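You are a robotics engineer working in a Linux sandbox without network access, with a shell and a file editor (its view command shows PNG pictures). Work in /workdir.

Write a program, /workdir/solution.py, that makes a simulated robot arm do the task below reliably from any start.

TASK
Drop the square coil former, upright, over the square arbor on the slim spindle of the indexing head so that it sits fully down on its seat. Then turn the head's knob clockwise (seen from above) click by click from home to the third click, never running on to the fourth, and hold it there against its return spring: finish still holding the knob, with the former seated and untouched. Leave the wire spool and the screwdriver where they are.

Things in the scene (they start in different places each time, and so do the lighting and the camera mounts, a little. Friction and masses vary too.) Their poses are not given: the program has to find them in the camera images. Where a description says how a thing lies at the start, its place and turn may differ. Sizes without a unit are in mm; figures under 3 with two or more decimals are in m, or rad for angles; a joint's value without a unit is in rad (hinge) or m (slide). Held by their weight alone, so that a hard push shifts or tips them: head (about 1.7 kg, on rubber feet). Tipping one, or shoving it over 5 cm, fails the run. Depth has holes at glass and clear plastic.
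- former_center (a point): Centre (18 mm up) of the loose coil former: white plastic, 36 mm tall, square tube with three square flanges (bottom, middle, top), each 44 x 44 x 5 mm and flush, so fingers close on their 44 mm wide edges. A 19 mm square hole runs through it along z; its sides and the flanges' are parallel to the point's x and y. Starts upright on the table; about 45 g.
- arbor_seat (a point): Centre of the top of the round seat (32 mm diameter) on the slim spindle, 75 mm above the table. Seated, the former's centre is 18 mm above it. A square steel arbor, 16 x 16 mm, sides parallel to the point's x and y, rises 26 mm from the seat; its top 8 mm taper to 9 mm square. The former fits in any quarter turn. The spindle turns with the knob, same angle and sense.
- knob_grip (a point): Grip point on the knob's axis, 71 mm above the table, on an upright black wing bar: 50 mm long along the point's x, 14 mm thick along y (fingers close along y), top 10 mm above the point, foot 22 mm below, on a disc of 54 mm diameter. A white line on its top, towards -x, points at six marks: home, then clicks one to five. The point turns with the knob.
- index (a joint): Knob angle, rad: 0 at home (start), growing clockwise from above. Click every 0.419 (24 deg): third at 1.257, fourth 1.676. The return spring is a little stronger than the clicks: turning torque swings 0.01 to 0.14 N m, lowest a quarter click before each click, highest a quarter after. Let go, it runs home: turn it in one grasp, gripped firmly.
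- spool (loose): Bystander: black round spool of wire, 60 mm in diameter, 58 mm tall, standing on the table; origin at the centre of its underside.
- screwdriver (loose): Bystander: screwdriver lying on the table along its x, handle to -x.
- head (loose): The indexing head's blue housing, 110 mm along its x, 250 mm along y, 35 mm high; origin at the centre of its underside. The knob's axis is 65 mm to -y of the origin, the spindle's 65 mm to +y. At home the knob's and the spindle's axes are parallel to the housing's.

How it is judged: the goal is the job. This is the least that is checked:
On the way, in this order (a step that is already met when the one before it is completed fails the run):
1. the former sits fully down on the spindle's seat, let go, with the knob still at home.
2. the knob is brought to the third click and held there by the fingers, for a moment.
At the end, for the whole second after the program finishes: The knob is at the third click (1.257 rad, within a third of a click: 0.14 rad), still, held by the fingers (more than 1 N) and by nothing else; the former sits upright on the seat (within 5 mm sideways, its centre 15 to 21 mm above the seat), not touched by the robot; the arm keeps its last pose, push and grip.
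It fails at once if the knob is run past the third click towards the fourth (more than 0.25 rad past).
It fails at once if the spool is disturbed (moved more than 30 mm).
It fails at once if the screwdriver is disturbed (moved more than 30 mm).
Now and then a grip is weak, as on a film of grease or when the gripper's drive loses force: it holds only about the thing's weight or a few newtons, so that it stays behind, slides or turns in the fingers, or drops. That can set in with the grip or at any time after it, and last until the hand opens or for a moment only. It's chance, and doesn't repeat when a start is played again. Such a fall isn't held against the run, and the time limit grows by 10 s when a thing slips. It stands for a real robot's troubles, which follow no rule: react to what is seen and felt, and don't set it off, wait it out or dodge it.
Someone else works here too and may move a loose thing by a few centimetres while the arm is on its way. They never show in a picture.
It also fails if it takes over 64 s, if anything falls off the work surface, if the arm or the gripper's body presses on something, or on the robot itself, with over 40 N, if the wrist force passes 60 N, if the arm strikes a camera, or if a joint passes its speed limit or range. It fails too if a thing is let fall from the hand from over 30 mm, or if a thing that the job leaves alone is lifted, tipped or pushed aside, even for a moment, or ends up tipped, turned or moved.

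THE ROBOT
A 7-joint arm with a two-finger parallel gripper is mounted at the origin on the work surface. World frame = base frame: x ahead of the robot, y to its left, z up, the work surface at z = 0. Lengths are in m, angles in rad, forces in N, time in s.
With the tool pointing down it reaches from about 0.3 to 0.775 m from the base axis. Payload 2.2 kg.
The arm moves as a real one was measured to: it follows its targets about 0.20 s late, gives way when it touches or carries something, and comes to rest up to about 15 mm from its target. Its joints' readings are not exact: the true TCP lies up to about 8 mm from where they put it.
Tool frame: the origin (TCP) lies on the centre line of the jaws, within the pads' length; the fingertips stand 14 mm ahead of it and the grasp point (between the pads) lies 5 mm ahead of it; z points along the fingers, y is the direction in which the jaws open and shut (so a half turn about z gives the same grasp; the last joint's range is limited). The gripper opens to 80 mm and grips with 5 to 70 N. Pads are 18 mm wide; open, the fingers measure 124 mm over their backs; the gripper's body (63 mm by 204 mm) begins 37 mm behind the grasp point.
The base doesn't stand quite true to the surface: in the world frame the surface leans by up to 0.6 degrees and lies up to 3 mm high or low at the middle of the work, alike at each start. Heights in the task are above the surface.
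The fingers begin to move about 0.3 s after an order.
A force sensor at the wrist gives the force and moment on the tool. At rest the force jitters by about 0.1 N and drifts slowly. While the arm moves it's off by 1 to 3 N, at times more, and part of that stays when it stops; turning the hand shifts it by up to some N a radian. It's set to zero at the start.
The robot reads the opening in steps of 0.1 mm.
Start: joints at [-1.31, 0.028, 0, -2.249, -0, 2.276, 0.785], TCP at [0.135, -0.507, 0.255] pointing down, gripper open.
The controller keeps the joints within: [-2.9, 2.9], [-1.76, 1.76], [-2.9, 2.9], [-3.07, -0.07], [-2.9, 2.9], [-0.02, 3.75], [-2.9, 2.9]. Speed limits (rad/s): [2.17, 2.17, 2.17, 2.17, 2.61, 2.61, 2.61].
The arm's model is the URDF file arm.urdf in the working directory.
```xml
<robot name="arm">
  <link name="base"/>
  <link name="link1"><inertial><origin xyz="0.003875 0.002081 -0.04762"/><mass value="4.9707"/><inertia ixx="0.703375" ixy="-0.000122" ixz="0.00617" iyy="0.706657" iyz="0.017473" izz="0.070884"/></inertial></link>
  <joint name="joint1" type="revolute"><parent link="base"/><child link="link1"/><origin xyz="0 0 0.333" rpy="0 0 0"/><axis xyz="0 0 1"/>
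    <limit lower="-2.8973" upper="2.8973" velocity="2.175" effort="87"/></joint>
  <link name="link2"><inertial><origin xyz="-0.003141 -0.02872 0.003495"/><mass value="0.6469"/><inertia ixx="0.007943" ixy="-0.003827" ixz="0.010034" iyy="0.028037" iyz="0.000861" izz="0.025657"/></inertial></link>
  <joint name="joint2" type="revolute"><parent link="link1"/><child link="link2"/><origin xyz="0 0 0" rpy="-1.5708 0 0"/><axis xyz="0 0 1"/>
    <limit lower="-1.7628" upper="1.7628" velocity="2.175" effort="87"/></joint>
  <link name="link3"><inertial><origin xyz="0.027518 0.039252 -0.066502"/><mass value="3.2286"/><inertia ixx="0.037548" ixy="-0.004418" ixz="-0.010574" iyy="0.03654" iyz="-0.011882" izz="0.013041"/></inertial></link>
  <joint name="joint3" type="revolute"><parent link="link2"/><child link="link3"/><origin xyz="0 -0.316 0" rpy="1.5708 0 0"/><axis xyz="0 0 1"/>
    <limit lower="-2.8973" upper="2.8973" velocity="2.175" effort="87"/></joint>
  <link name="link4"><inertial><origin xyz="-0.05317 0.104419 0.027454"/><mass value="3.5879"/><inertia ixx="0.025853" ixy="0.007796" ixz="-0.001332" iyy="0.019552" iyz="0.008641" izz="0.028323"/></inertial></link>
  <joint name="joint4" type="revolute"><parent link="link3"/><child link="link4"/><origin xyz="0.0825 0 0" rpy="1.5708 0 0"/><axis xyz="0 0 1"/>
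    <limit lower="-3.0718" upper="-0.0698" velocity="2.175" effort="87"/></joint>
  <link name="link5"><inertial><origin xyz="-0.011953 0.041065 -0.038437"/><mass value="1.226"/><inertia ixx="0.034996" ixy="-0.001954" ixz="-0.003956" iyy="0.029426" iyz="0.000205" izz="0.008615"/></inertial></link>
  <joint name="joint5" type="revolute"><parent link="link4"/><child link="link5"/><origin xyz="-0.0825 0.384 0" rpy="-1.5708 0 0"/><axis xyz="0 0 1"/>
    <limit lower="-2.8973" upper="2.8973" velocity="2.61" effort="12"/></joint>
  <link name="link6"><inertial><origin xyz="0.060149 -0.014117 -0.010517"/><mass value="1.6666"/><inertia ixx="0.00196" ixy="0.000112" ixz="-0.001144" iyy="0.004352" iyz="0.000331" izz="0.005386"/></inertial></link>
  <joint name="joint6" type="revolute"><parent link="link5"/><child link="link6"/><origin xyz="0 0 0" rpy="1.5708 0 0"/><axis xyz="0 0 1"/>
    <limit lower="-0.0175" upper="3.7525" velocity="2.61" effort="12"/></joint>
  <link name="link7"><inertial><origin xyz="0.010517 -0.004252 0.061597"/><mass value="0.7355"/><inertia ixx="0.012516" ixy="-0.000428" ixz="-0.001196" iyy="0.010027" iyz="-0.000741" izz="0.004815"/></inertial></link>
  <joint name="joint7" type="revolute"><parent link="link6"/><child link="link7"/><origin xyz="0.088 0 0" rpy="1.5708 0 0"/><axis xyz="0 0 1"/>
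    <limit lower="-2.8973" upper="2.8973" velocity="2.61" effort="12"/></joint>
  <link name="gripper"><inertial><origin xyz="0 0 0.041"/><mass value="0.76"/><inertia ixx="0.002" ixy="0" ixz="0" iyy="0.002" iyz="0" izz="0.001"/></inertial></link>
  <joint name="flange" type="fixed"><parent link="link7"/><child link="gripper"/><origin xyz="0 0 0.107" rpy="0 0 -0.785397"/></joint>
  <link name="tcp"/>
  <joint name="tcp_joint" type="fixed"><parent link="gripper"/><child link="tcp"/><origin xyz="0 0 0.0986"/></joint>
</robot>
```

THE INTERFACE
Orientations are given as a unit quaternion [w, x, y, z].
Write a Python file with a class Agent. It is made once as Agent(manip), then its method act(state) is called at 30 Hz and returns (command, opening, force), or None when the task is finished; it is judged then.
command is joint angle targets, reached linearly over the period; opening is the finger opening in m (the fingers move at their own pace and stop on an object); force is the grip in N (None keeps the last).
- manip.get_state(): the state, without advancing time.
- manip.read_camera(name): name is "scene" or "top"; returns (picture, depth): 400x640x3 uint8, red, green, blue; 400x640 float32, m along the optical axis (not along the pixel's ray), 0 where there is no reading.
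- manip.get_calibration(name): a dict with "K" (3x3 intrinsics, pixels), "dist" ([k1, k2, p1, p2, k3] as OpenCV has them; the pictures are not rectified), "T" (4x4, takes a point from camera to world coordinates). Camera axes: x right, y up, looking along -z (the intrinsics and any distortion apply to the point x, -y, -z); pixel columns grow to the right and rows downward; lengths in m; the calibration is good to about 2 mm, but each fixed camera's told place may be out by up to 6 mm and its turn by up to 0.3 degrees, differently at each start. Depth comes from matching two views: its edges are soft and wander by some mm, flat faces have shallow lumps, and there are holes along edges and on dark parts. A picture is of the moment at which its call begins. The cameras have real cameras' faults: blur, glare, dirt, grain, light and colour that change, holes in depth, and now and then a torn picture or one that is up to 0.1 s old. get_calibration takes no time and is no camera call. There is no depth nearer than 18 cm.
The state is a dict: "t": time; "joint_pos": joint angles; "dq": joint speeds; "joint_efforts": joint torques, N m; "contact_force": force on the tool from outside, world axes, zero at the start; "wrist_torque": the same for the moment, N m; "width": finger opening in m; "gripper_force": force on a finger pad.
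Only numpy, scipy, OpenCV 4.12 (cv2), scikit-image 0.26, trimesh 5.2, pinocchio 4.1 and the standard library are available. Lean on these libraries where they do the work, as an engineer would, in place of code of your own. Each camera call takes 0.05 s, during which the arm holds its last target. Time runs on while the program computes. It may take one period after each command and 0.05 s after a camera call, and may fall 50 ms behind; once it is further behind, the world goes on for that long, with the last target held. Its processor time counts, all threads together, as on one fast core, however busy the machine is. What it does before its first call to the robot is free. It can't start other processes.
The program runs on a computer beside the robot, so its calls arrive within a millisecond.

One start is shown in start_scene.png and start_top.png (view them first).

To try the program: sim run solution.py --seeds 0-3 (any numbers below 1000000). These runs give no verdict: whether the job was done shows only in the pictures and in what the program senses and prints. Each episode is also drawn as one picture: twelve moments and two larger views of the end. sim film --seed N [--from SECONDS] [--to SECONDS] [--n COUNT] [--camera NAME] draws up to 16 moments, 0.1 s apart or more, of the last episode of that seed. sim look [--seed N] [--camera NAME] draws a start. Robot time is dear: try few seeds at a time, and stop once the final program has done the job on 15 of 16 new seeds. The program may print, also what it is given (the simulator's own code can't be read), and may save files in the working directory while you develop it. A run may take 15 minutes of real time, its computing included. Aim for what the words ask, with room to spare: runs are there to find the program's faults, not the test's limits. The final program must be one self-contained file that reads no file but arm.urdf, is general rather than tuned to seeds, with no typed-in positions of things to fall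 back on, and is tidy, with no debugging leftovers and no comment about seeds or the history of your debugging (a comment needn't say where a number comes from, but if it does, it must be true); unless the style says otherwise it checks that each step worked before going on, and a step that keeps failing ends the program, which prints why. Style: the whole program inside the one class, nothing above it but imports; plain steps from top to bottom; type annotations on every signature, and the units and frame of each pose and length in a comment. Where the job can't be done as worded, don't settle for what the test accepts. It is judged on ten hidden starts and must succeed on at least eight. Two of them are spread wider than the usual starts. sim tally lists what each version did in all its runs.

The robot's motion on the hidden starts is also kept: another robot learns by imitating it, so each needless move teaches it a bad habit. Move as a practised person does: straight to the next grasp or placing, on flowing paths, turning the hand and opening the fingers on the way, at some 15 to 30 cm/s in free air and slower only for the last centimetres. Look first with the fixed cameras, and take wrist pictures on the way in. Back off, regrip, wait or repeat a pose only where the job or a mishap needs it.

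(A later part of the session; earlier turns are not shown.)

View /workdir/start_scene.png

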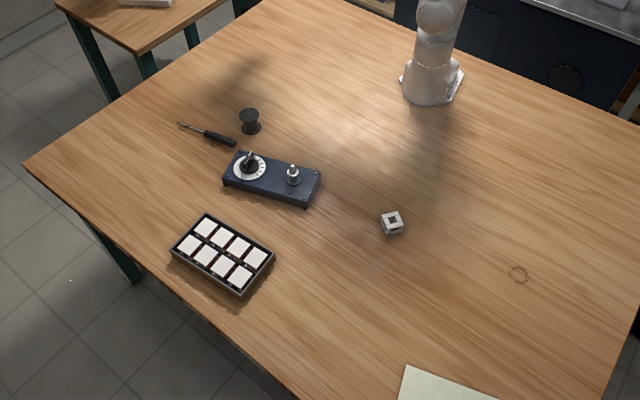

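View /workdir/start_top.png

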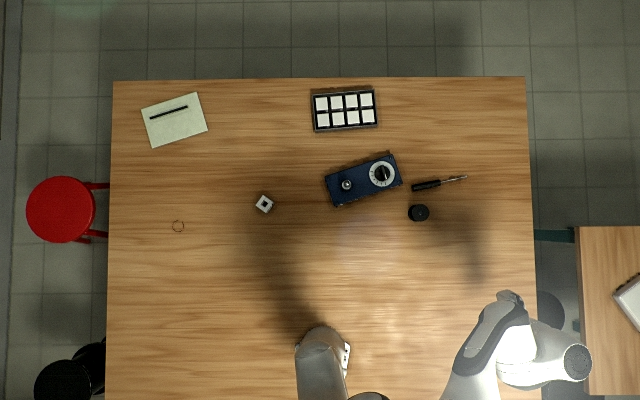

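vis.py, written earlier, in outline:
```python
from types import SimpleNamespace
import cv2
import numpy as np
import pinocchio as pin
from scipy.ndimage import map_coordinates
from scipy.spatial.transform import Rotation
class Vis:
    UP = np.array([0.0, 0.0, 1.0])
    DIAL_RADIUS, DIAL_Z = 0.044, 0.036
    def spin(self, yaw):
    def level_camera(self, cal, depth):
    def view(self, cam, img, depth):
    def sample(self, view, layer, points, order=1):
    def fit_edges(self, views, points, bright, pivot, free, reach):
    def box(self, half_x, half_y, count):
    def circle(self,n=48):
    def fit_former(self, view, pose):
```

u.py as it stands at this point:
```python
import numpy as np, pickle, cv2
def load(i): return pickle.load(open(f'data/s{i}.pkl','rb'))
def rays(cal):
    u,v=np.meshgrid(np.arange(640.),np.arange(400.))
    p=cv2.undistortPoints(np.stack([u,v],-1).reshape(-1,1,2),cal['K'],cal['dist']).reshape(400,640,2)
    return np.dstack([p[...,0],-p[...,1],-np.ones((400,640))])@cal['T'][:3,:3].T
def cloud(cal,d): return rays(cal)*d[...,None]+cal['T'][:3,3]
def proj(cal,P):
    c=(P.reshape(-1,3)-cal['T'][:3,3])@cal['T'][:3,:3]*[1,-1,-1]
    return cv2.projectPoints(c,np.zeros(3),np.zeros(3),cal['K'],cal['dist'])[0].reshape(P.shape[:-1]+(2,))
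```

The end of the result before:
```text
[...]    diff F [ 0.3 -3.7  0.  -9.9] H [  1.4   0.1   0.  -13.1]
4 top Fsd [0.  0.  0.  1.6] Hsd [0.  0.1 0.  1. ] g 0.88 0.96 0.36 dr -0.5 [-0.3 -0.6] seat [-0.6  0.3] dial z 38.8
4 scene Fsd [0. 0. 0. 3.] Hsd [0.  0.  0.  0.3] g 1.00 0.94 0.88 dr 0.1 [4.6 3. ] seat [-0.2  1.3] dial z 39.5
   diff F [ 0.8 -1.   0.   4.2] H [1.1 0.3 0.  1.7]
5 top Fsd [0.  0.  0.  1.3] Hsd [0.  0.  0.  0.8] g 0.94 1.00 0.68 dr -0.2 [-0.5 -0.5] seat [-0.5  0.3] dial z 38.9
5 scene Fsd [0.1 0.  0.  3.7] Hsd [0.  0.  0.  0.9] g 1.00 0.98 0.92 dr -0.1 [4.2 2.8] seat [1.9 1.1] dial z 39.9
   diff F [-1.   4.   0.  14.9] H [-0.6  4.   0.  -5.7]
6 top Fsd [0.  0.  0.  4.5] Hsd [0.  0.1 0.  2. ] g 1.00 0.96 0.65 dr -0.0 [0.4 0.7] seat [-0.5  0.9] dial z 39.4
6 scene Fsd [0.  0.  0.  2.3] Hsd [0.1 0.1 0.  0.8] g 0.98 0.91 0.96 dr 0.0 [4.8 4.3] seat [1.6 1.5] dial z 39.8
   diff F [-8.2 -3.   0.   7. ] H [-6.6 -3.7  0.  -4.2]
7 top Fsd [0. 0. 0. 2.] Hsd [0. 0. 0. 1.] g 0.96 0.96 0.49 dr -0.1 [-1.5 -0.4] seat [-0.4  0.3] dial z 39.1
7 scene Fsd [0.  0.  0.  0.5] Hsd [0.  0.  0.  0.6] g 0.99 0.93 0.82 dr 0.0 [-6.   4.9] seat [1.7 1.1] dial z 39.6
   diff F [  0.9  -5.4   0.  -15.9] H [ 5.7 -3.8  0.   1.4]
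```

```bash
cd /workdir; cat > capfit.py <<'E'
from vis import *; import pickle
np.set_printoptions(suppress=True,linewidth=220,precision=1)
V=Vis();M=pin.buildModelFromUrdf('arm.urdf');D=M.createData();S=[]
for n in(41236,39474):
    d=pickle.load(open(f'data/run_{n}.pkl','rb'));C={c:V.level_camera(d['cal'][c],d['pics'][0][2][c][1]) for c in('top','scene')}
    lev=pin.exp3(-(C['top'].lean+C['scene'].lean)/2);mid=np.array([.5,0,0]);H={}
    for c in C:
        h=d['o'][c]['head'];H[c]=V.fit_head(V.view(C[c],*d['pics'][0][2][c]),np.r_[np.r_[h[:2],.039]+V.spin(h[2])@[0,-.065,0],h[2]])[0]
    C['scene'].eye+=(H['top']-H['scene'])[:3];print('spindle',(H['top'][:3]+V.spin(H['top'][3])@[0,.13,0])*1e3)
    for tag,st,im in d['pics'][1:]:
        pin.framesForwardKinematics(M,D,st['joint_pos']);R=lev@D.oMi[6].rotation@np.array([[1,0,0],[0,0,1],[0,-1,0]]);p=lev@(D.oMf[M.getFrameId('tcp')].translation-mid)+mid
        S.append(dict(tag=tag,R=R,p=p,v=[V.view(C[c],*im[c]) for c in C],o=np.zeros(3)))
c=V.circle();a=np.arange(48)*2*np.pi/48;Bs=np.cos(a[:,None]*np.arange(4));r=np.array([.033,0,0,0]);z=np.array([.283,-.004,0,0])
for it,reach in enumerate([.012,.01,.008,.005,.004,.003,.003,.003]):
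    A=[];b=[]
    for k,s in enumerate(S):
        B=c@s['R'].T;P=s['p']+s['o']+B*(Bs@r)[:,None]+s['R'][:,2]*(Bs@z)[:,None]
        for v in s['v']:
            st=np.arange(-reach-.0015,reach+.0016,.0005);pr=V.sample(v,v.shade,P[:,None]+st[:,None]*B[:,None]);ri=cv2.GaussianBlur(np.nan_to_num(pr[:,6:]-pr[:,:-6]),(7,1),1.5)
            seen=P+st[3:-3][ri.argmax(1),None]*B;n=np.cross(np.roll(P,1,0)-np.roll(P,-1,0),seen-v.eye);n/=np.linalg.norm(n,axis=1,keepdims=True)
            row=np.zeros((48,8+3*len(S)));row[:,:4]=np.sum(n*B,1)[:,None]*Bs;row[:,4:8]=n[:,2:]*Bs;row[:,8+3*k:11+3*k]=n;A.append(row);b.append(np.sum(n*(seen-P),1))
    A=np.vstack(A);b=np.concatenate(b);A[:,[1,4]]=0;x=np.zeros(A.shape[1])
    for sc in np.geomspace(reach,reach/6,5):
        w=(1+((b-A@x)/sc)**2)**-.5;x=np.linalg.lstsq(A*w[:,None],b*w,rcond=None)[0]
    r+=x[:4];z+=x[4:8]
    for k,s in enumerate(S): s['o']+=x[8+3*k:11+3*k]
    print(r*1e3,z*1e3,np.median(abs(b-A@x))*1e3)
for s in S:
    B=c@s['R'].T;P=s['p']+s['o']+B*(Bs@r)[:,None]+s['R'][:,2]*(Bs@z)[:,None];top=s['p']+s['o']+s['R'][:,2]*.289;pts=np.vstack([top+B*k for k in(.006,.012,.018)])
    print(s['tag'],s['p']*1e3,s['o']*1e3,[(V.fit_edges([v],P,B,P.mean(0),[1,1,0,0],.003)[0][:2]*1e3) for v in s['v']],np.array([np.nanmedian(V.sample(v,v.height,pts,0))-s['p'][2]-s['o'][2] for v in s['v']])*1e3)
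E
python capfit.py
```

```text
spindle [595.5 -80.3  39. ]
spindle [611.4  77.8  39. ]
[33.1  0.  -0.2  0.3] [283.   -6.5  -0.4  -0.1] 0.45264949541116245
[33.9  0.   0.4  0.6] [283.   -7.8  -1.   -1.1] 0.33777978601559944
[33.9  0.   0.4  0.6] [283.   -7.9  -1.   -1.1] 0.41025059130021263
[33.9  0.   0.4  0.6] [283.   -7.9  -1.   -1.1] 0.4316961870257992
[33.9  0.   0.4  0.5] [283.   -7.9  -1.   -1.1] 0.4344992645675096
[33.9  0.   0.4  0.6] [283.   -7.9  -1.   -1.1] 0.42539795203854774
[33.9  0.   0.4  0.5] [283.   -7.9  -1.   -1. ] 0.42263173830195533
[33.9  0.   0.4  0.6] [283.   -7.9  -1.   -1.1] 0.4209650982895466
above [538.5 428.  119.8] [ 6.7  2.3 -5.7] [array([-0.1,  0.1]), array([ 0.2, -0.1])] [288. 287.]
low [537.3 427.   64.8] [ 6.6  2.2 -5.6] [array([-0.1,  0.2]), array([ 0. , -0.1])] [287.1 287.5]
at [541.5 431.8  29.9] [ 6.3  2.  -5.3] [array([-0.1,  0.2]), array([ 0., -0.])] [286.9 287.2]
grip [541.7 431.8  30. ] [ 6.4  2.  -5.5] [array([-0.1,  0.2]), array([ 0., -0.])] [288.3 287.5]
lift [545.8 433.2 144.8] [ 6.8  2.2 -5.6] [array([-0.1,  0. ]), array([ 0. , -0.1])] [288.3 287.2]
hover [582.9 -83.5 141.4] [ 6.4  2.1 -6.9] [array([ 0.1, -0.1]), array([-0.1,  0.1])] [288.5 288.7]
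down [588.9 -84.  106.1] [ 6.2  2.  -6.8] [array([ 0.1, -0.1]), array([-0.1,  0.1])] [288.1 287.5]
above [494.3 205.9 119.3] [-4.3  9.8 -4.8] [array([ 0. , -0.1]), array([-0. ,  0.2])] [287.8 288.2]
low [492.8 205.4  64.4] [-4.3 10.  -4.8] [array([ 0. , -0.1]), array([0. , 0.1])] [287.  287.8]
at [497.8 207.9  29. ] [-4.6 10.2 -5.1] [array([ 0. , -0.1]), array([0. , 0.1])] [287.2 288.5]
grip [498.  207.9  29.1] [-4.4 10.2 -5. ] [array([ 0.1, -0.1]), array([-0. ,  0.1])] [288.1 288.8]
lift [501.9 208.1 144.5] [-4.4  9.8 -5.1] [array([-0. , -0.1]), array([-0.1,  0.1])] [288.9 288.5]
hover [610.1  70.  141.7] [-3.6  9.8 -6. ] [array([ 0., -0.]), array([-0.,  0.])] [288.1 289. ]
down [612.   71.5 130.6] [-3.6 10.  -5.6] [array([ 0. , -0.1]), array([-0.1,  0. ])] [287.2 289.2]
```

```bash
cd /workdir; cat > solution.py <<'E'
from collections import deque
from collections.abc import Callable, Generator
from types import SimpleNamespace
from typing import Any

import cv2
import numpy as np
import pinocchio as pin
from scipy.ndimage import map_coordinates


class Agent:
    """Seats the coil former on the arbor, then turns the knob to its third click and holds it.

    Units are m, rad, s and N. Unless a comment says otherwise, points are in the table frame:
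    the world frame as the top camera has it, levelled so that the work surface is z = 0.
    A pose is [x, y, z, yaw]; the hand's is that of its TCP, pointing down.

    The cameras and the arm are each off by more than the arbor's taper takes up. So the arm is
    located in the same pictures as the things, by the dark cap on top of its wrist.

    The steps are generators that yield once for each control period.
    """

    UP = np.array([0.0, 0.0, 1.0])
    MIDDLE = np.array([0.5, 0.0, 0.0])  # m, world frame: middle of the work area
    WORK_AREA = (0.35, 0.65)  # m, its half sizes along x and y
    TRIES = 4

    # Sizes of the things, m; a _Z is a height above the table.
    FORMER_HALF, HOLE_HALF, FORMER_HEIGHT = 0.022, 0.0095, 0.036
    HOUSING_HALF, HOUSING_Z = (0.055, 0.125), 0.035
    DIAL_RADIUS, DIAL_Z = 0.044, 0.039  # the pale ring round the knob, measured in pictures
    KNOB_RADIUS, BAR_THICKNESS = 0.027, 0.014
    SPINDLE_Y = 0.130  # from the knob's axis, along the head's y
    SEAT_Z, TIP_Z = 0.075, 0.101
    CLICK = 0.419  # rad

    # Heights of the TCP above the table, m.
    TRAVEL_Z = 0.148  # a held former clears the arbor's tip
    FORMER_GRIP_Z = 0.029  # the pads span the middle and top flanges
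    KNOB_GRIP_Z = 0.081  # the gripper's body passes over the seated former

    # The arm's servo, matched to logged motion: springs and dampers in the joints (per rad) and
    # at the flange (per m, then per rad), joint friction in N m, and dead time in s.
    JOINT_SPRING = np.diag([40.0, 30, 50, 25, 35, 25, 10])
    JOINT_DAMPER = np.diag([4.0, 6, 5, 5, 3, 2, 1])
    FLANGE_SPRING = np.diag([400.0, 400, 400, 15, 15, 15])
    FLANGE_DAMPER = np.diag([37.0, 37, 37, 2, 2, 2])
    FRICTION = np.array([0.65, 1.1, 1.1, 0.8, 0.6, 0.5, 0.4])
    DELAY = 0.11

    def __init__(self, manip: Any) -> None:
        self.model = pin.buildModelFromUrdf("arm.urdf")
        self.data = self.model.createData()
        self.tcp_frame = self.model.getFrameId("tcp")
        self.flange_frame = self.model.getFrameId("gripper")
        self.former_patterns, self.dial_patterns = self.draw_patterns()

        self.manip = manip
        self.state = manip.get_state()
        self.cameras: dict[str, SimpleNamespace] = {}
        self.base = pin.SE3.Identity()  # takes the base frame to the table frame, but for offset
        self.offset = np.zeros(3)  # m: where the TCP is seen, less where the joints put it
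        self.offsets_seen: deque[np.ndarray] = deque(maxlen=3)
        self.former: np.ndarray | None = None  # pose of the middle of the former's top
        self.head: np.ndarray | None = None  # pose of the middle of the dial, the housing's yaw
        self.in_hand = np.zeros(3)  # m: TCP to the held former's underside, turned with the hand

        self.joints = np.array(self.state["joint_pos"])  # rad: the planned joint angles
        self.history = deque([np.r_[self.state["t"], self.joints]], maxlen=12)
        self.trim = np.zeros(7)  # rad: summed tracking error
        self.compliant = False  # in contact the trim is frozen, so that the arm gives way
        self.lead = 0.0  # s: how far the next command looks ahead, to bridge a camera call
        self.origin = np.zeros(4)  # hand pose, less offset, to which the strokes add
        self.strokes: list[tuple[float, float, float, np.ndarray]] = []
        self.arrival = 0.0  # s: when the planned motion ends
        self.opening, self.grip = 0.08, 30.0  # m, N
        self.steps = self.job()

    def act(self, state: dict) -> tuple[np.ndarray, float, float] | None:
        self.state = state
        try:
            next(self.steps)
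        except StopIteration as end:
            print(end.value)
            return None
        return self.servo(), self.opening, self.grip

    # ---------------------------------------------------------------- the job

    def job(self) -> Generator[None, None, str]:
        """The whole task; returns the words to finish with."""
        if not any(self.survey() for _ in range(self.TRIES)):
            return "Stopped: the cameras do not show both the former and the indexing head."

        for _ in range(self.TRIES):
            placed = self.is_seated() or (
                (yield from self.pick_former())
                and (yield from self.carry_former())
                and (yield from self.seat_former()))
            if placed and (yield from self.reach_knob()):
                break
            if self.holds(2 * self.FORMER_HALF, 0.02):
                yield from self.put_back()
            if not (yield from self.find_again()):
                return "Stopped: the former is no longer to be seen standing upright."
        else:
            return "Stopped: the former could not be seated on the arbor."

        for _ in range(self.TRIES):
            if (yield from self.turn_knob()):
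                return "Done: the former is seated and the knob is held at the third click."
            yield from self.return_knob()
        return "Stopped: the knob keeps slipping in the fingers."

    def survey(self) -> bool:
        """Set up the table frame, and find the former and the head with both cameras."""
        found = {}
        for name in ("top", "scene"):
            self.cameras.pop(name, None)
            view = self.snap(name)
            found[name] = (self.find_former(view, self.MIDDLE, self.WORK_AREA, 0.0),
                           self.find_head(view, self.MIDDLE, self.WORK_AREA))
            if any(pose is None for pose in found[name]):
                return False
        (self.former, self.head), (former, head) = found["top"], found["scene"]
        span, other_span = (self.former - self.head)[:3], (former - head)[:3]
        if np.linalg.norm(span - other_span) > 0.012:
            return False

        # Turn and shift the scene camera to agree with the top one.
        top, scene = self.cameras["top"], self.cameras["scene"]
        turn = self.spin(np.cross(other_span, span)[2] / (span @ span))
        scene.eye = turn @ (scene.eye - head[:3]) + self.head[:3]
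        scene.axes, scene.rays = turn @ scene.axes, scene.rays @ turn.T
        self.head[3] += self.wrap(head[3] - self.head[3], 2 * np.pi) / 2

        level = pin.exp3(-(top.lean + scene.lean) / 2)
        self.base = pin.SE3(level, self.MIDDLE - level @ self.MIDDLE)
        self.origin = self.hand()
        return True

    def pick_former(self) -> Generator[None, None, bool]:
        """Come down on the former, following it if it is moved, and close on its flanges."""
        self.opening, self.grip, self.compliant = 0.08, 30.0, False
        for _ in range(self.TRIES):
            aim = self.former.copy()
            grasp = np.r_[aim[:2], aim[2] - self.FORMER_HEIGHT + self.FORMER_GRIP_Z, self.grasp_yaw()]
            over_z = np.clip(self.goal()[2], aim[2] + 0.05, self.TRAVEL_Z)
            self.go(np.r_[grasp[:2], over_z, grasp[3]], overlap=np.inf)
            self.go(grasp, speed=0.16, overlap=0.4 if over_z > aim[2] + 0.08 else 0.1)

            def moved() -> bool:
                return np.linalg.norm((self.former - aim)[:2]) > 0.004

            yield from self.follow(3.0, ("scene",), self.see_former, moved, every=0.9)
            yield from self.follow(0.5, ("top", "scene"), self.see_former_and_arm, moved)
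            if not moved():
                break
            self.brake()
        else:
            return False

        force = self.state["contact_force"][2]
        if not (yield from self.follow(0.15, stop=lambda: self.state["contact_force"][2] > force + 8)):
            self.brake()
            return False
        yield from self.close()

        # The jaws centre the former along their own axis only.
        hand = self.hand()
        underside = self.former[:3] - self.FORMER_HEIGHT * self.UP
        self.in_hand = self.spin(hand[3]).T @ (underside - hand[:3]) * [1, 0, 1]
        return self.holds(2 * self.FORMER_HALF, 0.003)

    def carry_former(self) -> Generator[None, None, bool]:
        """Lift the former and bring it over the arbor, following the head if it is moved."""
        self.go(np.r_[self.goal()[:2], self.TRAVEL_Z, self.goal()[3]], speed=0.24)
        overlap = 0.55
        for _ in range(self.TRIES):
            aim = self.spindle()
            yaws = self.usable_yaws(aim, self.head[3], np.pi / 2)
            yaw = min(yaws, key=lambda y: abs(y - self.goal()[3]) + 1.5 * abs(y - self.knob()[3]))
            over = aim - self.spin(yaw) @ self.in_hand
            self.go(np.r_[over[:2], self.TRAVEL_Z, yaw], overlap=overlap)

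            def upset() -> bool:
                return (np.linalg.norm(self.spindle() - aim) > 0.001
                        or not self.holds(2 * self.FORMER_HALF, 0.003))

            yield from self.follow(1.2, stop=upset)
            if (yield from self.follow(0.15, ("scene", "top"), self.see_head_and_arm, upset)):
                return True
            self.brake()
            overlap = np.inf
            if not self.holds(2 * self.FORMER_HALF, 0.003):
                break
        return False

    def seat_former(self) -> Generator[None, None, bool]:
        """Lower the former to the seat; if it lands on the arbor's tip, feel for the hole."""
        seated = np.r_[self.goal()[:2], self.SEAT_Z - self.in_hand[2] - 0.002, self.goal()[3]]
        clear_z = self.TIP_Z - self.in_hand[2] + 0.003
        for _ in range(self.TRIES):
            self.go(seated, speed=0.045, overlap=0.15)
            yield from self.follow(stop=lambda: self.hand()[2] < clear_z)
            self.compliant = True
            force = self.state["contact_force"][2]
            yield from self.follow(-self.DELAY, stop=lambda: self.state["contact_force"][2] > force + 8)
            self.brake()
            if self.hand()[2] < seated[2] + 0.012:
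                return True

            yield from self.follow(-0.2)
            loaded = yield from self.feel()
            self.go(np.r_[seated[:2], self.hand()[2] + 0.008, seated[3]], speed=0.08)
            yield from self.follow(-0.2)
            self.compliant = False
            load = loaded - (yield from self.feel())
            # The moment is about the last joint, 0.2056 m above the TCP.
            moment = load[3:] - np.cross((self.in_hand[2] - 0.2056) * self.UP, load[:3])
            touch = np.cross(self.UP, moment) / max(load[2], 1.0) - self.spin(seated[3]) @ self.in_hand
            seated[:2] += 0.004 * touch[:2] / np.linalg.norm(touch[:2])
            self.go(np.r_[seated[:2], self.goal()[2], seated[3]])
        return False

    def reach_knob(self) -> Generator[None, None, bool]:
        """Let go of the former and swing over to the knob, checking on the way that it is seated."""
        self.opening = 0.066
        if self.state["width"] < 0.06:
            self.see_head(self.snap("top"))
        yield from self.wait(1.5, lambda: self.state["width"] > 0.05)
        self.compliant = False
        knob = self.knob()
        self.go(np.r_[self.goal()[:2], self.TRAVEL_Z, self.goal()[3]])
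        self.go(np.r_[knob[:2], self.TRAVEL_Z, knob[3]], overlap=0.3)
        self.go(knob, speed=0.12, overlap=0.3)
        self.former = None
        yield from self.follow(0.9)
        yield from self.follow(0.0, ("scene",), self.see_seated, self.is_seated, every=0.15)
        force = self.state["contact_force"][2]
        clear = yield from self.follow(0.2, stop=lambda: self.state["contact_force"][2] > force + 8)
        return clear and self.is_seated()

    def turn_knob(self) -> Generator[None, None, bool]:
        """Grip the wing bar and turn it three clicks; a bar that lags pries the jaws apart."""
        self.grip, self.compliant = 60.0, True
        yield from self.close()
        yield from self.wait(0.5, lambda: self.holds(self.BAR_THICKNESS, 0.001))

        def slipped() -> bool:
            return not self.holds(self.BAR_THICKNESS, 0.001)

        if slipped():
            return False
        axis = np.r_[self.hand()[:2], self.KNOB_GRIP_Z]
        for click in (1, 2, 3):
            self.go(np.r_[axis, self.knob()[3] - click * self.CLICK], overlap=0.1)
        held = yield from self.follow(-0.5, stop=slipped)
        return held and abs(self.wrap(self.hand()[3] - self.goal()[3], 2 * np.pi)) < 0.06

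    # ---------------------------------------------------------------- after a mishap

    def put_back(self) -> Generator[None, None, None]:
        """Stand a former that will not go on where it was picked up, to grip it afresh."""
        self.compliant = False
        yaw = self.goal()[3]
        place = self.former[:3] - self.FORMER_HEIGHT * self.UP - self.spin(yaw) @ self.in_hand
        if self.hand()[2] > place[2] + 0.01:
            self.go(np.r_[self.goal()[:2], self.TRAVEL_Z + 0.01, yaw])
            self.go(np.r_[place[:2], self.TRAVEL_Z, yaw], overlap=0.2)
            self.go(np.r_[place, yaw], speed=0.12, overlap=0.3)
            yield from self.follow(0.8)
            force = self.state["contact_force"][2]
            yield from self.follow(stop=lambda: self.state["contact_force"][2] > force + 5)
        self.brake()
        self.opening = 0.08
        yield from self.wait(1.5, lambda: self.state["width"] > 0.07)

    def find_again(self) -> Generator[None, None, bool]:
        """Look for the former: first with the hand raised, then with it drawn out of the way."""
        self.brake()
        self.opening, self.compliant = 0.08, False
        here = self.goal()
        drawn_in = here[:2] * 0.35 / np.linalg.norm(here[:2])
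        for place in (np.r_[here[:2], self.TRAVEL_Z], np.r_[drawn_in, 0.25]):
            self.go(np.r_[place, here[3]], overlap=np.inf)
            yield from self.follow()
            for name in ("scene", "top"):
                view = self.snap(name)
                self.see_head(view)
                for floor in (0.0, self.SEAT_Z, self.HOUSING_Z):
                    self.former = self.find_former(view, self.MIDDLE, self.WORK_AREA, floor)
                    if self.former is not None:
                        return True
        return False

    def return_knob(self) -> Generator[None, None, None]:
        """Take the knob back home and open the hand, for a fresh grip."""
        self.brake()
        self.go(np.r_[self.goal()[:3], self.knob()[3]])
        yield from self.follow(0.2)
        self.opening = 0.04
        yield from self.wait(1.5, lambda: self.state["width"] > 0.035)

    # ---------------------------------------------------------------- places and grips

    def spindle(self) -> np.ndarray:
        """The middle of the seat."""
        return self.head[:3] + self.spin(self.head[3]) @ [0, self.SPINDLE_Y, self.SEAT_Z - self.DIAL_Z]

    def knob(self) -> np.ndarray:
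        """The hand's pose on the knob at home, leaving the last joint room for the turn."""
        yaws = self.usable_yaws(self.head, self.head[3], np.pi, 3 * self.CLICK)
        return np.r_[self.head[:2], self.KNOB_GRIP_Z, min(yaws, key=abs)]

    def is_seated(self) -> bool:
        top = self.spindle() + self.FORMER_HEIGHT * self.UP
        return self.former is not None and np.linalg.norm(self.former[:3] - top) < 0.006

    def usable_yaws(self, place: np.ndarray, yaw: float, period: float, turn: float = 0.0) -> np.ndarray:
        """The hand yaws at place, whole periods from yaw, that can be turned on clockwise by turn."""
        yaws = yaw + period * np.arange(-4, 5)
        last_joint = np.pi / 4 + np.arctan2(place[1], place[0]) - yaws
        return yaws[(last_joint > -2.8) & (last_joint + turn < 2.8)]

    def grasp_yaw(self) -> float:
        """The hand's yaw on the former: clear of other things, with little turning, and leaving
        the former in the scene camera's sight."""
        near = self.cameras["scene"].clutter - self.former[:3]
        reach = np.linalg.norm(near[:, :2], axis=1)
        near = near[(reach > 0.04) & (reach < 0.13)]
        sight = self.cameras["scene"].eye - self.former[:3]
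        liked = (np.arctan2(sight[1], sight[0]) + self.knob()[3]) / 2

        def cost(yaw: float) -> float:
            x, y, _ = np.abs(near @ self.spin(yaw)).T
            by_fingers = (x < 0.022) & (y < 0.07) & (near[:, 2] > -0.025)
            by_body = (x < 0.042) & (y < 0.112) & (near[:, 2] > 0.012)
            return abs(yaw - liked) + 0.3 * np.count_nonzero(by_fingers | by_body)

        return min(self.usable_yaws(self.former, self.former[3], np.pi / 2), key=cost)

    def holds(self, width: float, slack: float) -> bool:
        return self.opening < width and abs(self.state["width"] - width) < slack

    def close(self) -> Generator[None, None, None]:
        self.opening = 0.0
        yield from self.wait(1.4, lambda: self.state["gripper_force"] > 0.8 * self.grip)
        yield from self.wait(0.1)

    def feel(self) -> Generator[None, None, np.ndarray]:
        """The mean force and moment on the tool over a quarter of a second, in world axes."""
        readings = []
        for _ in range(8):
            yield
            readings.append(np.r_[self.state["contact_force"], self.state["wrist_torque"]])
        return np.mean(readings, axis=0)

    # ---------------------------------------------------------------- motion

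    def go(self, pose: np.ndarray, speed: float = 0.28, overlap: float = 0.0) -> None:
        """Plan a straight stroke to a hand pose. It sets in overlap s before the planned motion
        ends, which rounds the corner between them."""
        step = pose - self.goal()
        length = np.linalg.norm(step[:3])
        ramp = float(np.clip(np.sqrt(max(length / 0.5, abs(step[3]) / 3.0)), 0.2, 0.3 + speed))
        span = max(length / speed, abs(step[3]) / 1.2, ramp)
        start = max(self.manip.get_state()["t"], self.arrival - overlap)
        self.strokes.append((start, span, ramp, step))
        self.arrival = max(self.arrival, start + span + ramp)

    def brake(self) -> None:
        """Drop the planned motion and come smoothly to rest."""
        now = self.state["t"]
        pose = self.planned(now)
        velocity = (self.planned(now + 0.01) - pose) / 0.01
        ramp = max(0.1, np.linalg.norm(velocity[:3]) / 0.8, abs(velocity[3]) / 5.0)
        self.origin = pose - velocity * ramp / 2
        self.strokes = [(now - ramp, ramp, ramp, velocity * ramp)]
        self.arrival = now + ramp

    def follow(self, early: float = 0.0, cameras: tuple[str, ...] = (),
               see: Callable[[SimpleNamespace], None] | None = None,
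               stop: Callable[[], bool] = lambda: False, every: float = 0.25) -> Generator[None, None, bool]:
        """Move until early s before arrival, showing see the cameras in turn. False if stopped."""
        turns, due = deque(cameras), self.state["t"]
        while not stop():
            if self.state["t"] >= self.arrival - early:
                return True
            looking = bool(turns) and self.state["t"] >= due
            self.lead = 0.025 if looking else 0.0
            yield
            if looking:
                self.lead, due = 0.0, self.state["t"] + every
                see(self.snap(turns[0]))
                turns.rotate()
        return False

    def wait(self, seconds: float, done: Callable[[], bool] = lambda: False) -> Generator[None, None, None]:
        end = self.state["t"] + seconds
        while self.state["t"] < end and not done():
            yield

    def planned(self, time: float) -> np.ndarray:
        """The planned hand pose, less offset: each stroke's speed eases in, holds and eases out."""
        pose = self.origin.copy()
        for start, span, ramp, step in self.strokes:
            phase = (time - start - np.array([0.0, span])) / ramp
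            eased = np.clip(phase, 0, 1)
            run = eased ** 3 - eased ** 4 / 2 + np.maximum(phase - 1, 0)
            pose += step * (run[0] - run[1]) * ramp / span
        return pose

    def goal(self) -> np.ndarray:
        """The hand pose at which the planned motion ends."""
        return self.origin + sum(stroke[3] for stroke in self.strokes) + np.r_[self.offset, 0]

    def hand(self) -> np.ndarray:
        """The hand's pose now."""
        tcp = self.tcp(self.state["joint_pos"])
        return np.r_[tcp.translation + self.offset, np.arctan2(tcp.rotation[1, 0], tcp.rotation[0, 0])]

    def tcp(self, joints: np.ndarray) -> pin.SE3:
        """The tool frame at these joint angles, less offset."""
        pin.framesForwardKinematics(self.model, self.data, joints)
        return self.base * self.data.oMf[self.tcp_frame]

    def jacobian(self, joints: np.ndarray, frame: int) -> np.ndarray:
        return pin.computeFrameJacobian(self.model, self.data, joints, frame, pin.LOCAL_WORLD_ALIGNED)

    def solve(self, pose: np.ndarray) -> np.ndarray:
        """Joint angles for a hand pose (less offset). The third joint rests, keeping the elbow up."""
        joints, used = self.joints.copy(), [0, 1, 3, 4, 5, 6]
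        rotation = self.spin(pose[3]) @ np.diag([1.0, -1.0, -1.0])
        for _ in range(4):
            tcp = self.tcp(joints)
            error = np.r_[pose[:3] - tcp.translation, pin.log3(rotation @ tcp.rotation.T)]
            jac = self.jacobian(joints, self.tcp_frame)[:, used]
            joints[used] += np.linalg.solve(jac.T @ jac + 1e-4 * np.eye(6), jac.T @ error)
        return np.clip(joints, self.model.lowerPositionLimit + 0.05, self.model.upperPositionLimit - 0.05)

    def servo(self) -> np.ndarray:
        """Joint targets: the plan, plus the lead that the soft servo needs to follow it."""
        now, tick = self.manip.get_state()["t"], 1 / 30
        time = now + self.lead
        before, self.joints, after = [self.solve(self.planned(time + k * tick)) for k in (-1, 0, 1)]
        speed = (after - before) / (2 * tick)
        acceleration = (after - 2 * self.joints + before) / tick ** 2

        jac = self.jacobian(self.joints, self.flange_frame)
        torque = (pin.crba(self.model, self.data, self.joints) @ acceleration
                  + (self.JOINT_DAMPER + jac.T @ self.FLANGE_DAMPER @ jac) @ speed
                  + self.FRICTION * np.tanh(speed / 0.015))
        push = np.linalg.solve(self.JOINT_SPRING + jac.T @ self.FLANGE_SPRING @ jac, torque)

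        self.history.append(np.r_[time, self.joints])
        times, *angles = np.transpose(self.history)
        due = np.array([np.interp(self.state["t"] - self.DELAY, times, angle) for angle in angles])
        error = np.clip(due - self.state["joint_pos"], -0.03, 0.03)
        if not self.compliant:
            self.trim = np.clip(self.trim + 3.0 * tick * error, -0.04, 0.04)
        return self.joints + push + self.trim + 0.3 * error

    # ---------------------------------------------------------------- seeing

    def snap(self, name: str) -> SimpleNamespace:
        """A view: the camera, the joint angles, and each pixel's shade and height (NaN if unknown)."""
        joints = self.manip.get_state()["joint_pos"]
        picture, depth = self.manip.read_camera(name)
        self.state = self.manip.get_state()
        if name not in self.cameras:
            self.cameras[name] = self.level_camera(self.manip.get_calibration(name), depth)
        camera = self.cameras[name]
        height = np.where(depth > 0, camera.eye[2] + camera.rays[..., 2] * depth, np.nan)
        # Green and blue set white plastic off best against wood.
        shade = cv2.addWeighted(picture[..., 1], 0.4, picture[..., 2], 0.6, 0, dtype=cv2.CV_32F)
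        return SimpleNamespace(**vars(camera), joints=joints, shade=shade, height=height.astype(np.float32))

    def level_camera(self, told: dict, depth: np.ndarray) -> SimpleNamespace:
        """Put a camera into the table frame, by the plane of the table in its depth picture."""
        pixels = np.indices(depth.shape, np.float32)[::-1].reshape(2, -1).T
        flat = cv2.undistortPoints(pixels[:, None], told["K"], told["dist"])[:, 0]
        axes, eye = told["T"][:3, :3] * [1, -1, -1], told["T"][:3, 3] - self.MIDDLE
        rays = (np.c_[flat, np.ones(len(flat))] @ axes.T).reshape(*depth.shape, 3)
        table = (eye + rays[::3, ::3] * depth[::3, ::3, None]).reshape(-1, 3)
        table = table[np.all(np.abs(table) < [*self.WORK_AREA, 0.025], axis=1)]
        for _ in range(4):
            terms = np.c_[table[:, :2], np.ones(len(table))]
            plane = np.linalg.lstsq(terms, table[:, 2], rcond=None)[0]
            miss = table[:, 2] - terms @ plane
            table = table[np.abs(miss) < 2.5 * miss.std()]
        lean = np.array([plane[1], -plane[0], 0.0])  # rad, the table's rotation vector, world frame
        level = pin.exp3(-lean)
        eye, rays = level @ (eye - plane[2] * self.UP) + self.MIDDLE, rays @ level.T
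        points = (eye + rays * depth[..., None]).reshape(-1, 3)
        clutter = points[(points[:, 2] > 0.012) & (points[:, 2] < 0.12)]
        return SimpleNamespace(K=told["K"], dist=told["dist"], lean=lean, eye=eye, axes=level @ axes,
                               rays=rays, clutter=clutter)

    def see_former(self, view: SimpleNamespace) -> None:
        former = self.find_former(view, self.former, (0.1, 0.1), self.former[2] - self.FORMER_HEIGHT)
        if former is not None and np.linalg.norm((former - self.former)[:2]) > 0.002:
            self.former = former

    def see_seated(self, view: SimpleNamespace) -> None:
        self.former = self.find_former(view, self.spindle(), (0.06, 0.06), self.SEAT_Z)

    def see_head(self, view: SimpleNamespace) -> None:
        head = self.find_head(view, self.head, (0.1, 0.1))
        if head is not None and np.linalg.norm((head - self.head)[:2]) > 0.002:
            self.head = head

    def see_arm(self, view: SimpleNamespace) -> None:
        """Measure the arm's offset by the cap on its wrist, and bend the planned motion to suit."""
        tcp = self.tcp(view.joints).translation
        # Cap axes: away from the base, left, up. Its sizes (m, from the TCP) are measured in pictures.
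        axes = self.base.rotation @ self.data.oMi[6].rotation[:, [0, 2, 1]] * [1, -1, 1]
        angles = np.linspace(0, 2 * np.pi, 48, endpoint=False)
        outward = np.c_[np.cos(angles), np.sin(angles)] @ axes[:, :2].T
        waves = np.cos(angles[:, None] * np.arange(4))
        rim = (outward * (waves @ [0.0339, 0.0, 0.0004, 0.0006])[:, None]
               + axes[:, 2] * (waves @ [0.283, -0.0079, -0.001, -0.0011])[:, None])
        crown = np.vstack([outward * radius for radius in (0.006, 0.012, 0.018)]) + 0.288 * axes[:, 2]

        offset = self.offset.copy()
        for reach in (0.016, 0.008, 0.003):
            place = tcp + offset
            rise = self.sample(view, view.height, place + crown) - (place + crown)[:, 2]
            rise = rise[np.abs(rise) < 0.02]
            if len(rise) < 20:
                return
            offset[2] += np.median(rise)
            shift, share = self.fit_edges(view, tcp + offset, rim, outward, reach, turning=False)
            offset += shift[:3]
        if share < 0.6 or np.linalg.norm(offset) > 0.028:
            return
        self.offsets_seen.append(offset)
        if len(self.offsets_seen) == self.offsets_seen.maxlen:
            change = np.median(self.offsets_seen, axis=0) - self.offset
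            self.offset += change
            self.strokes.append((self.state["t"], 0.3, 0.3, np.r_[-change, 0]))

    def see_former_and_arm(self, view: SimpleNamespace) -> None:
        self.see_former(view)
        self.see_arm(view)

    def see_head_and_arm(self, view: SimpleNamespace) -> None:
        self.see_head(view)
        self.see_arm(view)

    def find_former(self, view: SimpleNamespace, near: np.ndarray, within: tuple[float, float],
                    floor: float) -> np.ndarray | None:
        """The pose of the top of an upright former that stands at the height floor."""
        pose, score = self.match(view, np.r_[near[:2], floor + self.FORMER_HEIGHT], within, self.former_patterns)
        if score < 0.6:
            return None
        flange, flange_out = self.rectangle((self.FORMER_HALF, self.FORMER_HALF), 9)
        hole, hole_out = self.rectangle((self.HOLE_HALF, self.HOLE_HALF), 4)
        edges, brighter = np.vstack([flange, hole]), np.vstack([-flange_out, hole_out])
        for reach in (0.004, 0.0025):
            turn = self.spin(pose[3]).T
            shift, share = self.fit_edges(view, pose[:3], edges @ turn, brighter @ turn, reach, turning=True)
            pose += shift
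        return pose if share > 0.55 else None

    def find_head(self, view: SimpleNamespace, near: np.ndarray, within: tuple[float, float]) -> np.ndarray | None:
        """The head's pose: its place from the dial's rim, its yaw from the housing's outline."""
        pose, score = self.match(view, np.r_[near[:2], self.DIAL_Z], within, self.dial_patterns)
        if score < 0.4:
            return None
        angles = np.linspace(-np.pi, np.pi, 120, endpoint=False)
        outward = np.c_[np.cos(angles), np.sin(angles), 0 * angles][::2]
        for reach in (0.005, 0.0025):
            shift, share = self.fit_edges(view, pose[:3], outward * self.DIAL_RADIUS, -outward, reach, turning=False)
            pose += shift
        if share < 0.55:
            return None

        outline, outward = self.rectangle(self.HOUSING_HALF, 20)
        outline += [0, self.SPINDLE_Y / 2, self.HOUSING_Z - self.DIAL_Z]
        inside = np.array([(outline - 0.006 * outward)[::2] @ self.spin(angle).T for angle in angles])
        rise = self.sample(view, view.height, pose[:3] + inside) - self.HOUSING_Z
        fit = np.sum(np.abs(rise) < 0.012, axis=1) - np.sum(rise < -0.012, axis=1)
        pose[3] = np.angle(np.sum(np.exp(1j * angles[fit >= fit.max() - 4])))

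        # Sides that face the camera merge with their shadows, so only the others are fitted.
        housing = pose.copy()
        for reach in (0.008, 0.005, 0.003):
            turn = self.spin(housing[3]).T
            crisp = outward @ turn @ (view.eye - housing[:3]) < 0.2 * view.eye[2]
            shift, share = self.fit_edges(view, housing[:3], outline[crisp] @ turn, outward[crisp] @ turn,
                                          reach, turning=True)
            housing += shift
        return np.r_[pose[:3], housing[3]] if share > 0.25 else None

    def draw_patterns(self) -> tuple[dict[float, list[np.ndarray]], dict[float, list[np.ndarray]]]:
        """The former's top and the dial from above, 2 mm to the pixel, by yaw: where each is
        bright, and where there is a surface at its height."""
        y, x = 0.002 * np.mgrid[-25:26, -25:26]
        former = {}
        for yaw in np.linspace(0, np.pi / 2, 8, endpoint=False):
            size = np.maximum(np.abs(x * np.cos(yaw) + y * np.sin(yaw)), np.abs(y * np.cos(yaw) - x * np.sin(yaw)))
            ring = np.float32((size > self.HOLE_HALF) & (size < self.FORMER_HALF))[9:-9, 9:-9]
            former[yaw] = [cv2.GaussianBlur(ring, None, 0.8)] * 2
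        radius = np.hypot(x, y)
        outside_knob = radius > self.KNOB_RADIUS
        return former, {0.0: [np.float32(outside_knob & (radius < self.DIAL_RADIUS)), np.float32(outside_knob)]}

    def match(self, view: SimpleNamespace, middle: np.ndarray, within: tuple[float, float],
              patterns: dict[float, list[np.ndarray]]) -> tuple[np.ndarray, float]:
        """The pose, and score up to 1, of the best match in the level plane through middle."""
        cell, half = 0.002, len(patterns[0.0][0]) // 2  # m, pixels
        extent = np.int32(np.array(within) / cell) + half
        corner = middle - np.r_[extent * cell, 0]
        to_camera = view.axes.T @ np.c_[[cell, 0, 0], [0, cell, 0], corner - view.eye]
        maps = cv2.initUndistortRectifyMap(view.K, view.dist, np.linalg.inv(to_camera), np.eye(3),
                                           (2 * extent + 1).tolist(), cv2.CV_32FC1)
        level = np.float32(np.abs(view.height - middle[2]) < 0.012)
        layers = [cv2.remap(layer, *maps, cv2.INTER_LINEAR) for layer in (view.shade, level)]
        found = []
        for yaw, pair in patterns.items():
            scores = sum(cv2.matchTemplate(layer, pattern, cv2.TM_CCOEFF_NORMED)
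                         for layer, pattern in zip(layers, pair))
            _, score, _, pixel = cv2.minMaxLoc(scores / 2)
            found.append((np.r_[corner[:2] + (np.array(pixel) + half) * cell, middle[2], yaw], score))
        return max(found, key=lambda item: item[1])

    def fit_edges(self, view: SimpleNamespace, centre: np.ndarray, edges: np.ndarray, brighter: np.ndarray,
                  reach: float, turning: bool) -> tuple[np.ndarray, float]:
        """Fit edge points (from centre) to the picture, seeking each within reach along the
        direction in which it gets brighter. Returns the change of pose and the share that fit."""
        steps = np.arange(-reach - 0.0015, reach + 0.0016, 0.0005)
        shades = self.sample(view, view.shade, (centre + edges)[:, None] + steps[:, None] * brighter[:, None])
        rises = cv2.GaussianBlur(np.nan_to_num(shades[:, 6:] - shades[:, :-6]), (7, 1), 1.5)
        moves = steps[3:-3][rises.argmax(axis=1), None] * brighter
        hidden = self.sample(view, view.height, centre + edges) > (centre + edges)[:, 2] + 0.03
        trust = np.clip(rises.max(axis=1) / 20, 0, 1) * ~hidden

        # Each edge that is found lies in a plane through the camera.
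        tangents = np.cross(brighter, self.UP) if turning else np.roll(edges, 1, 0) - np.roll(edges, -1, 0)
        normals = np.cross(tangents, centre + edges + moves - view.eye)
        normals /= np.linalg.norm(normals, axis=1, keepdims=True)
        terms = np.c_[normals, np.cross(edges, normals)[:, 2]] * [1, 1, 0, turning]
        gaps = np.sum(normals * moves, axis=1)
        shift = np.zeros(4)
        for scale in np.geomspace(reach, 0.0007, 6):
            weights = np.sqrt(trust / (1 + ((gaps - terms @ shift) / scale) ** 2))
            shift = np.linalg.lstsq(terms * weights[:, None], gaps * weights, rcond=1e-4)[0]
        return shift, float(np.mean(trust * (np.abs(gaps - terms @ shift) < 0.0015)))

    @staticmethod
    def sample(view: SimpleNamespace, layer: np.ndarray, points: np.ndarray) -> np.ndarray:
        """A layer's values where the points appear in the view; NaN outside the picture."""
        local = (points.reshape(-1, 3) - view.eye) @ view.axes
        pixels = cv2.projectPoints(local, np.zeros(3), np.zeros(3), view.K, view.dist)[0][:, 0]
        return map_coordinates(layer, pixels.T[::-1], order=1, cval=np.nan).reshape(points.shape[:-1])

    @staticmethod
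    def rectangle(half: tuple[float, float], count: int) -> tuple[np.ndarray, np.ndarray]:
        """Points along the sides of a level rectangle about the origin, and their outward normals."""
        outward = np.repeat([[1.0, 0, 0], [0, 1, 0], [-1, 0, 0], [0, -1, 0]], count, axis=0)
        along = np.tile(np.linspace(-0.8, 0.8, count), 4)[:, None] * outward[:, [1, 0, 2]]
        return (outward + along) * [*half, 0], outward

    @staticmethod
    def spin(yaw: float) -> np.ndarray:
        return pin.rpy.rpyToMatrix(0.0, 0.0, float(yaw))

    @staticmethod
    def wrap(angle: float, period: float) -> float:
        return (angle + period / 2) % period - period / 2
E
cat > devtail.py <<'E'

import pickle, time
np.set_printoptions(suppress=True,linewidth=200,precision=1)
Base=Agent
class Agent(Base):
    def __init__(s,m):
        s.log=[];s.pics=[];s.ev=[];s.slow=[]
        class M:
            get_state=staticmethod(m.get_state);get_calibration=staticmethod(m.get_calibration)
            def read_camera(_,n):
                st=m.get_state();r=m.read_camera(n);s.pics.append((n,st,r));return r
        s.phase='start'
        super().__init__(M())
    def note(s,*a): s.ev.append('%.2f '%s.state['t']+' '.join(str(x) for x in a))
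    def act(s,st):
        t0=time.process_time()
        r=super().act(st)
        s.slow.append(time.process_time()-t0)
        if r is None:
            s.note('end w %.1f'%(st['width']*1e3),'F',st['contact_force'])
            try:
                v=s.snap('scene');s.snap('top');s.see_seated(v)
                if s.former is not None: print('FINAL former-spindle',(s.former[:2]-s.spindle()[:2])*1e3,'index by former %.3f'%(1.257+s.wrap(s.head[3]-s.former[3]-1.257,np.pi/2)),'by hand %.3f'%s.wrap(s.knob()[3]-s.hand()[3],2*np.pi))
            except Exception as e: print(e)
            cal={c:s.manip.get_calibration(c) for c in('top','scene')};n='data/r_%d.pkl'%(cal['top']['T'][0,3]*1e6)
            print(n,'|',' | '.join(e for e in s.ev if '#' not in e))
            pickle.dump(dict(log=s.log,pics=s.pics,cal=cal,ev=s.ev,slow=s.slow),open(n,'wb'))
        else: s.log.append((s.state,s.planned(s.state['t']-s.DELAY)+np.r_[s.offset,0],s.hand(),r,s.phase))
        return r
    def see_arm(s,v):
        l=s.offsets_seen[-1] if s.offsets_seen else None
        super().see_arm(v)
        s.note('# arm',s.pics[-1][0],s.offsets_seen[-1]*1e3 if s.offsets_seen and s.offsets_seen[-1] is not l else None)
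    def see_former(s,v):
        f=s.former;super().see_former(v)
        if s.former is not f: s.note('FORMER MOVED',(s.former-f)*1e3,'hand rel',(s.hand()-f)[:3]*1e3)
    def see_head(s,v):
        f=s.head;super().see_head(v)
        if s.head is not f: s.note('HEAD MOVED',(s.head-f)*1e3)
    def match(s,*a):
        r=super().match(*a);s.note('# match',s.pics[-1][0],r[0]*1e3,'%.2f'%r[1]);return r
def _w(n):
    def f(s,*a):
        s.phase=n;r=yield from getattr(Base,n)(s,*a);x=''
        if n=='pick_former': x=s.in_hand*1e3
        if n=='seat_former': h=s.hand();x=s.spin(s.head[3]).T@(h[:3]+s.spin(h[3])@s.in_hand-s.spindle())*1e3
        s.note(n.split('_')[0],'ok' if r else 'FAIL' if r is not None else '',x);return r
    setattr(Agent,n,f)
for n in 'pick_former carry_former seat_former reach_knob turn_knob put_back find_again return_knob'.split(): _w(n)
E
cat > ts.py <<'E'
from solution import *; from u import load; import time
np.set_printoptions(suppress=True,linewidth=200,precision=1)
class M:
    def __init__(s,d): s.d=d
    def get_state(s): return s.d['st']
    def get_calibration(s,n): return s.d[n+'_cal']
    def read_camera(s,n): return s.d[n][0]
class A(Agent):
    def match(s,*a):
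        r=super().match(*a);print('%.2f'%r[1],end=' ');return r
    def fit_edges(s,*a,**k):
        r=super().fit_edges(*a,**k)
        if a[4]<.0035: print('(%.2f)'%r[1],end=' ')
        return r
for i in range(8):
    a=A(M(load(i)));t=time.process_time();print(a.survey(),'%.2f'%(time.process_time()-t),a.former*1e3,a.head*1e3,'%.2f'%a.grasp_yaw())
E
OMP_NUM_THREADS=1 python ts.py
```

```text
0.91 (0.98) 0.69 (1.00) (0.57) 0.86 (0.98) 0.49 (0.00) 
Traceback (most recent call last):
  File "/workdir/ts.py", line 16, in <module>
    a=A(M(load(i)));t=time.process_time();print(a.survey(),'%.2f'%(time.process_time()-t),a.former*1e3,a.head*1e3,'%.2f'%a.grasp_yaw())
                                                                                          ~~~~~~~~^~~~
TypeError: unsupported operand type(s) for *: 'NoneType' and 'float'
```

```bash
cd /workdir; python - <<'E'
s=open('solution.py').read()
s=s.replace('''by yaw: where each is
        bright, and where there is a surface at its height."""''','''by yaw: where each is
        bright, and what a surface at its height counts for in each place."""''')
s=s.replace('''            former[yaw] = [cv2.GaussianBlur(ring, None, 0.8)] * 2
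        radius = np.hypot(x, y)
        outside_knob = radius > self.KNOB_RADIUS
        return former, {0.0: [np.float32(outside_knob & (radius < self.DIAL_RADIUS)), np.float32(outside_knob)]}
''','''            former[yaw] = [cv2.GaussianBlur(ring, None, 0.8), ring / ring.sum() - (1 - ring) / (1 - ring).sum()]
        ring = np.float32((np.hypot(x, y) > self.KNOB_RADIUS) & (np.hypot(x, y) < self.DIAL_RADIUS))
        return former, {0.0: [ring, ring / ring.sum()]}
''')
s=s.replace('''        layers = [cv2.remap(layer, *maps, cv2.INTER_LINEAR) for layer in (view.shade, level)]
        found = []
        for yaw, pair in patterns.items():
            scores = sum(cv2.matchTemplate(layer, pattern, cv2.TM_CCOEFF_NORMED)
                         for layer, pattern in zip(layers, pair))
''','''        shade, level = [cv2.remap(layer, *maps, cv2.INTER_LINEAR) for layer in (view.shade, level)]
        found = []
        for yaw, (bright, surface) in patterns.items():
            scores = (cv2.matchTemplate(shade, bright, cv2.TM_CCOEFF_NORMED)
                      + cv2.matchTemplate(level, surface, cv2.TM_CCORR))
''')
open('solution.py','w').write(s)
E
OMP_NUM_THREADS=1 python ts.py
```

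```text
0.86 (0.98) 0.91 (1.00) (0.57) 0.82 (0.98) 0.67 (0.89) (0.98) True 0.40 [547.9 431.3  36.  410.8] [ 551.9 -202.9   39.  -337.8] 0.41
0.81 (0.94) 0.90 (0.97) (0.64) 0.77 (0.94) 0.76 (0.94) (0.90) True 0.39 [495.2 212.5  36.  781.3] [651.6 -45.8  39.  315.3] 0.78
0.83 (0.98) 0.81 (0.88) (0.48) 0.81 (1.00) 0.68 (0.81) (1.00) True 0.42 [499.3 393.9  36.  857.9] [ 561.  -249.6   39.  -284.8] -0.71
0.82 (0.98) 0.89 (0.95) (0.52) 0.82 (1.00) 0.67 (0.86) (0.97) True 0.35 [ 449.4  318.9   36.  1339. ] [ 562.5 -199.5   39.    54.2] -0.23
0.84 (0.88) 0.93 (0.95) (0.55) 0.83 (1.00) 0.80 (0.95) (0.95) True 0.42 [532.7 251.   36.  801.9] [ 605.6  -25.8   39.  -298.5] 0.80
0.75 (0.96) 0.89 (1.00) (0.70) 0.81 (0.92) 0.79 (0.93) (0.92) True 0.40 [383.8 348.6  36.  294.4] [ 528.   -23.2   39.  -151. ] 0.29
0.83 (1.00) 0.93 (0.97) (0.71) 0.84 (1.00) 0.72 (0.91) (1.00) True 0.39 [683.3 191.8  36.  771.1] [ 567.8 -199.5   39.   -84. ] 0.77
0.86 (0.94) 0.92 (0.92) (0.48) 0.84 (1.00) 0.71 (0.90) (0.66) True 0.37 [ 478.1  403.6   36.  1437.7] [ 552.8  -88.5   39.  -193.7] -0.13
```

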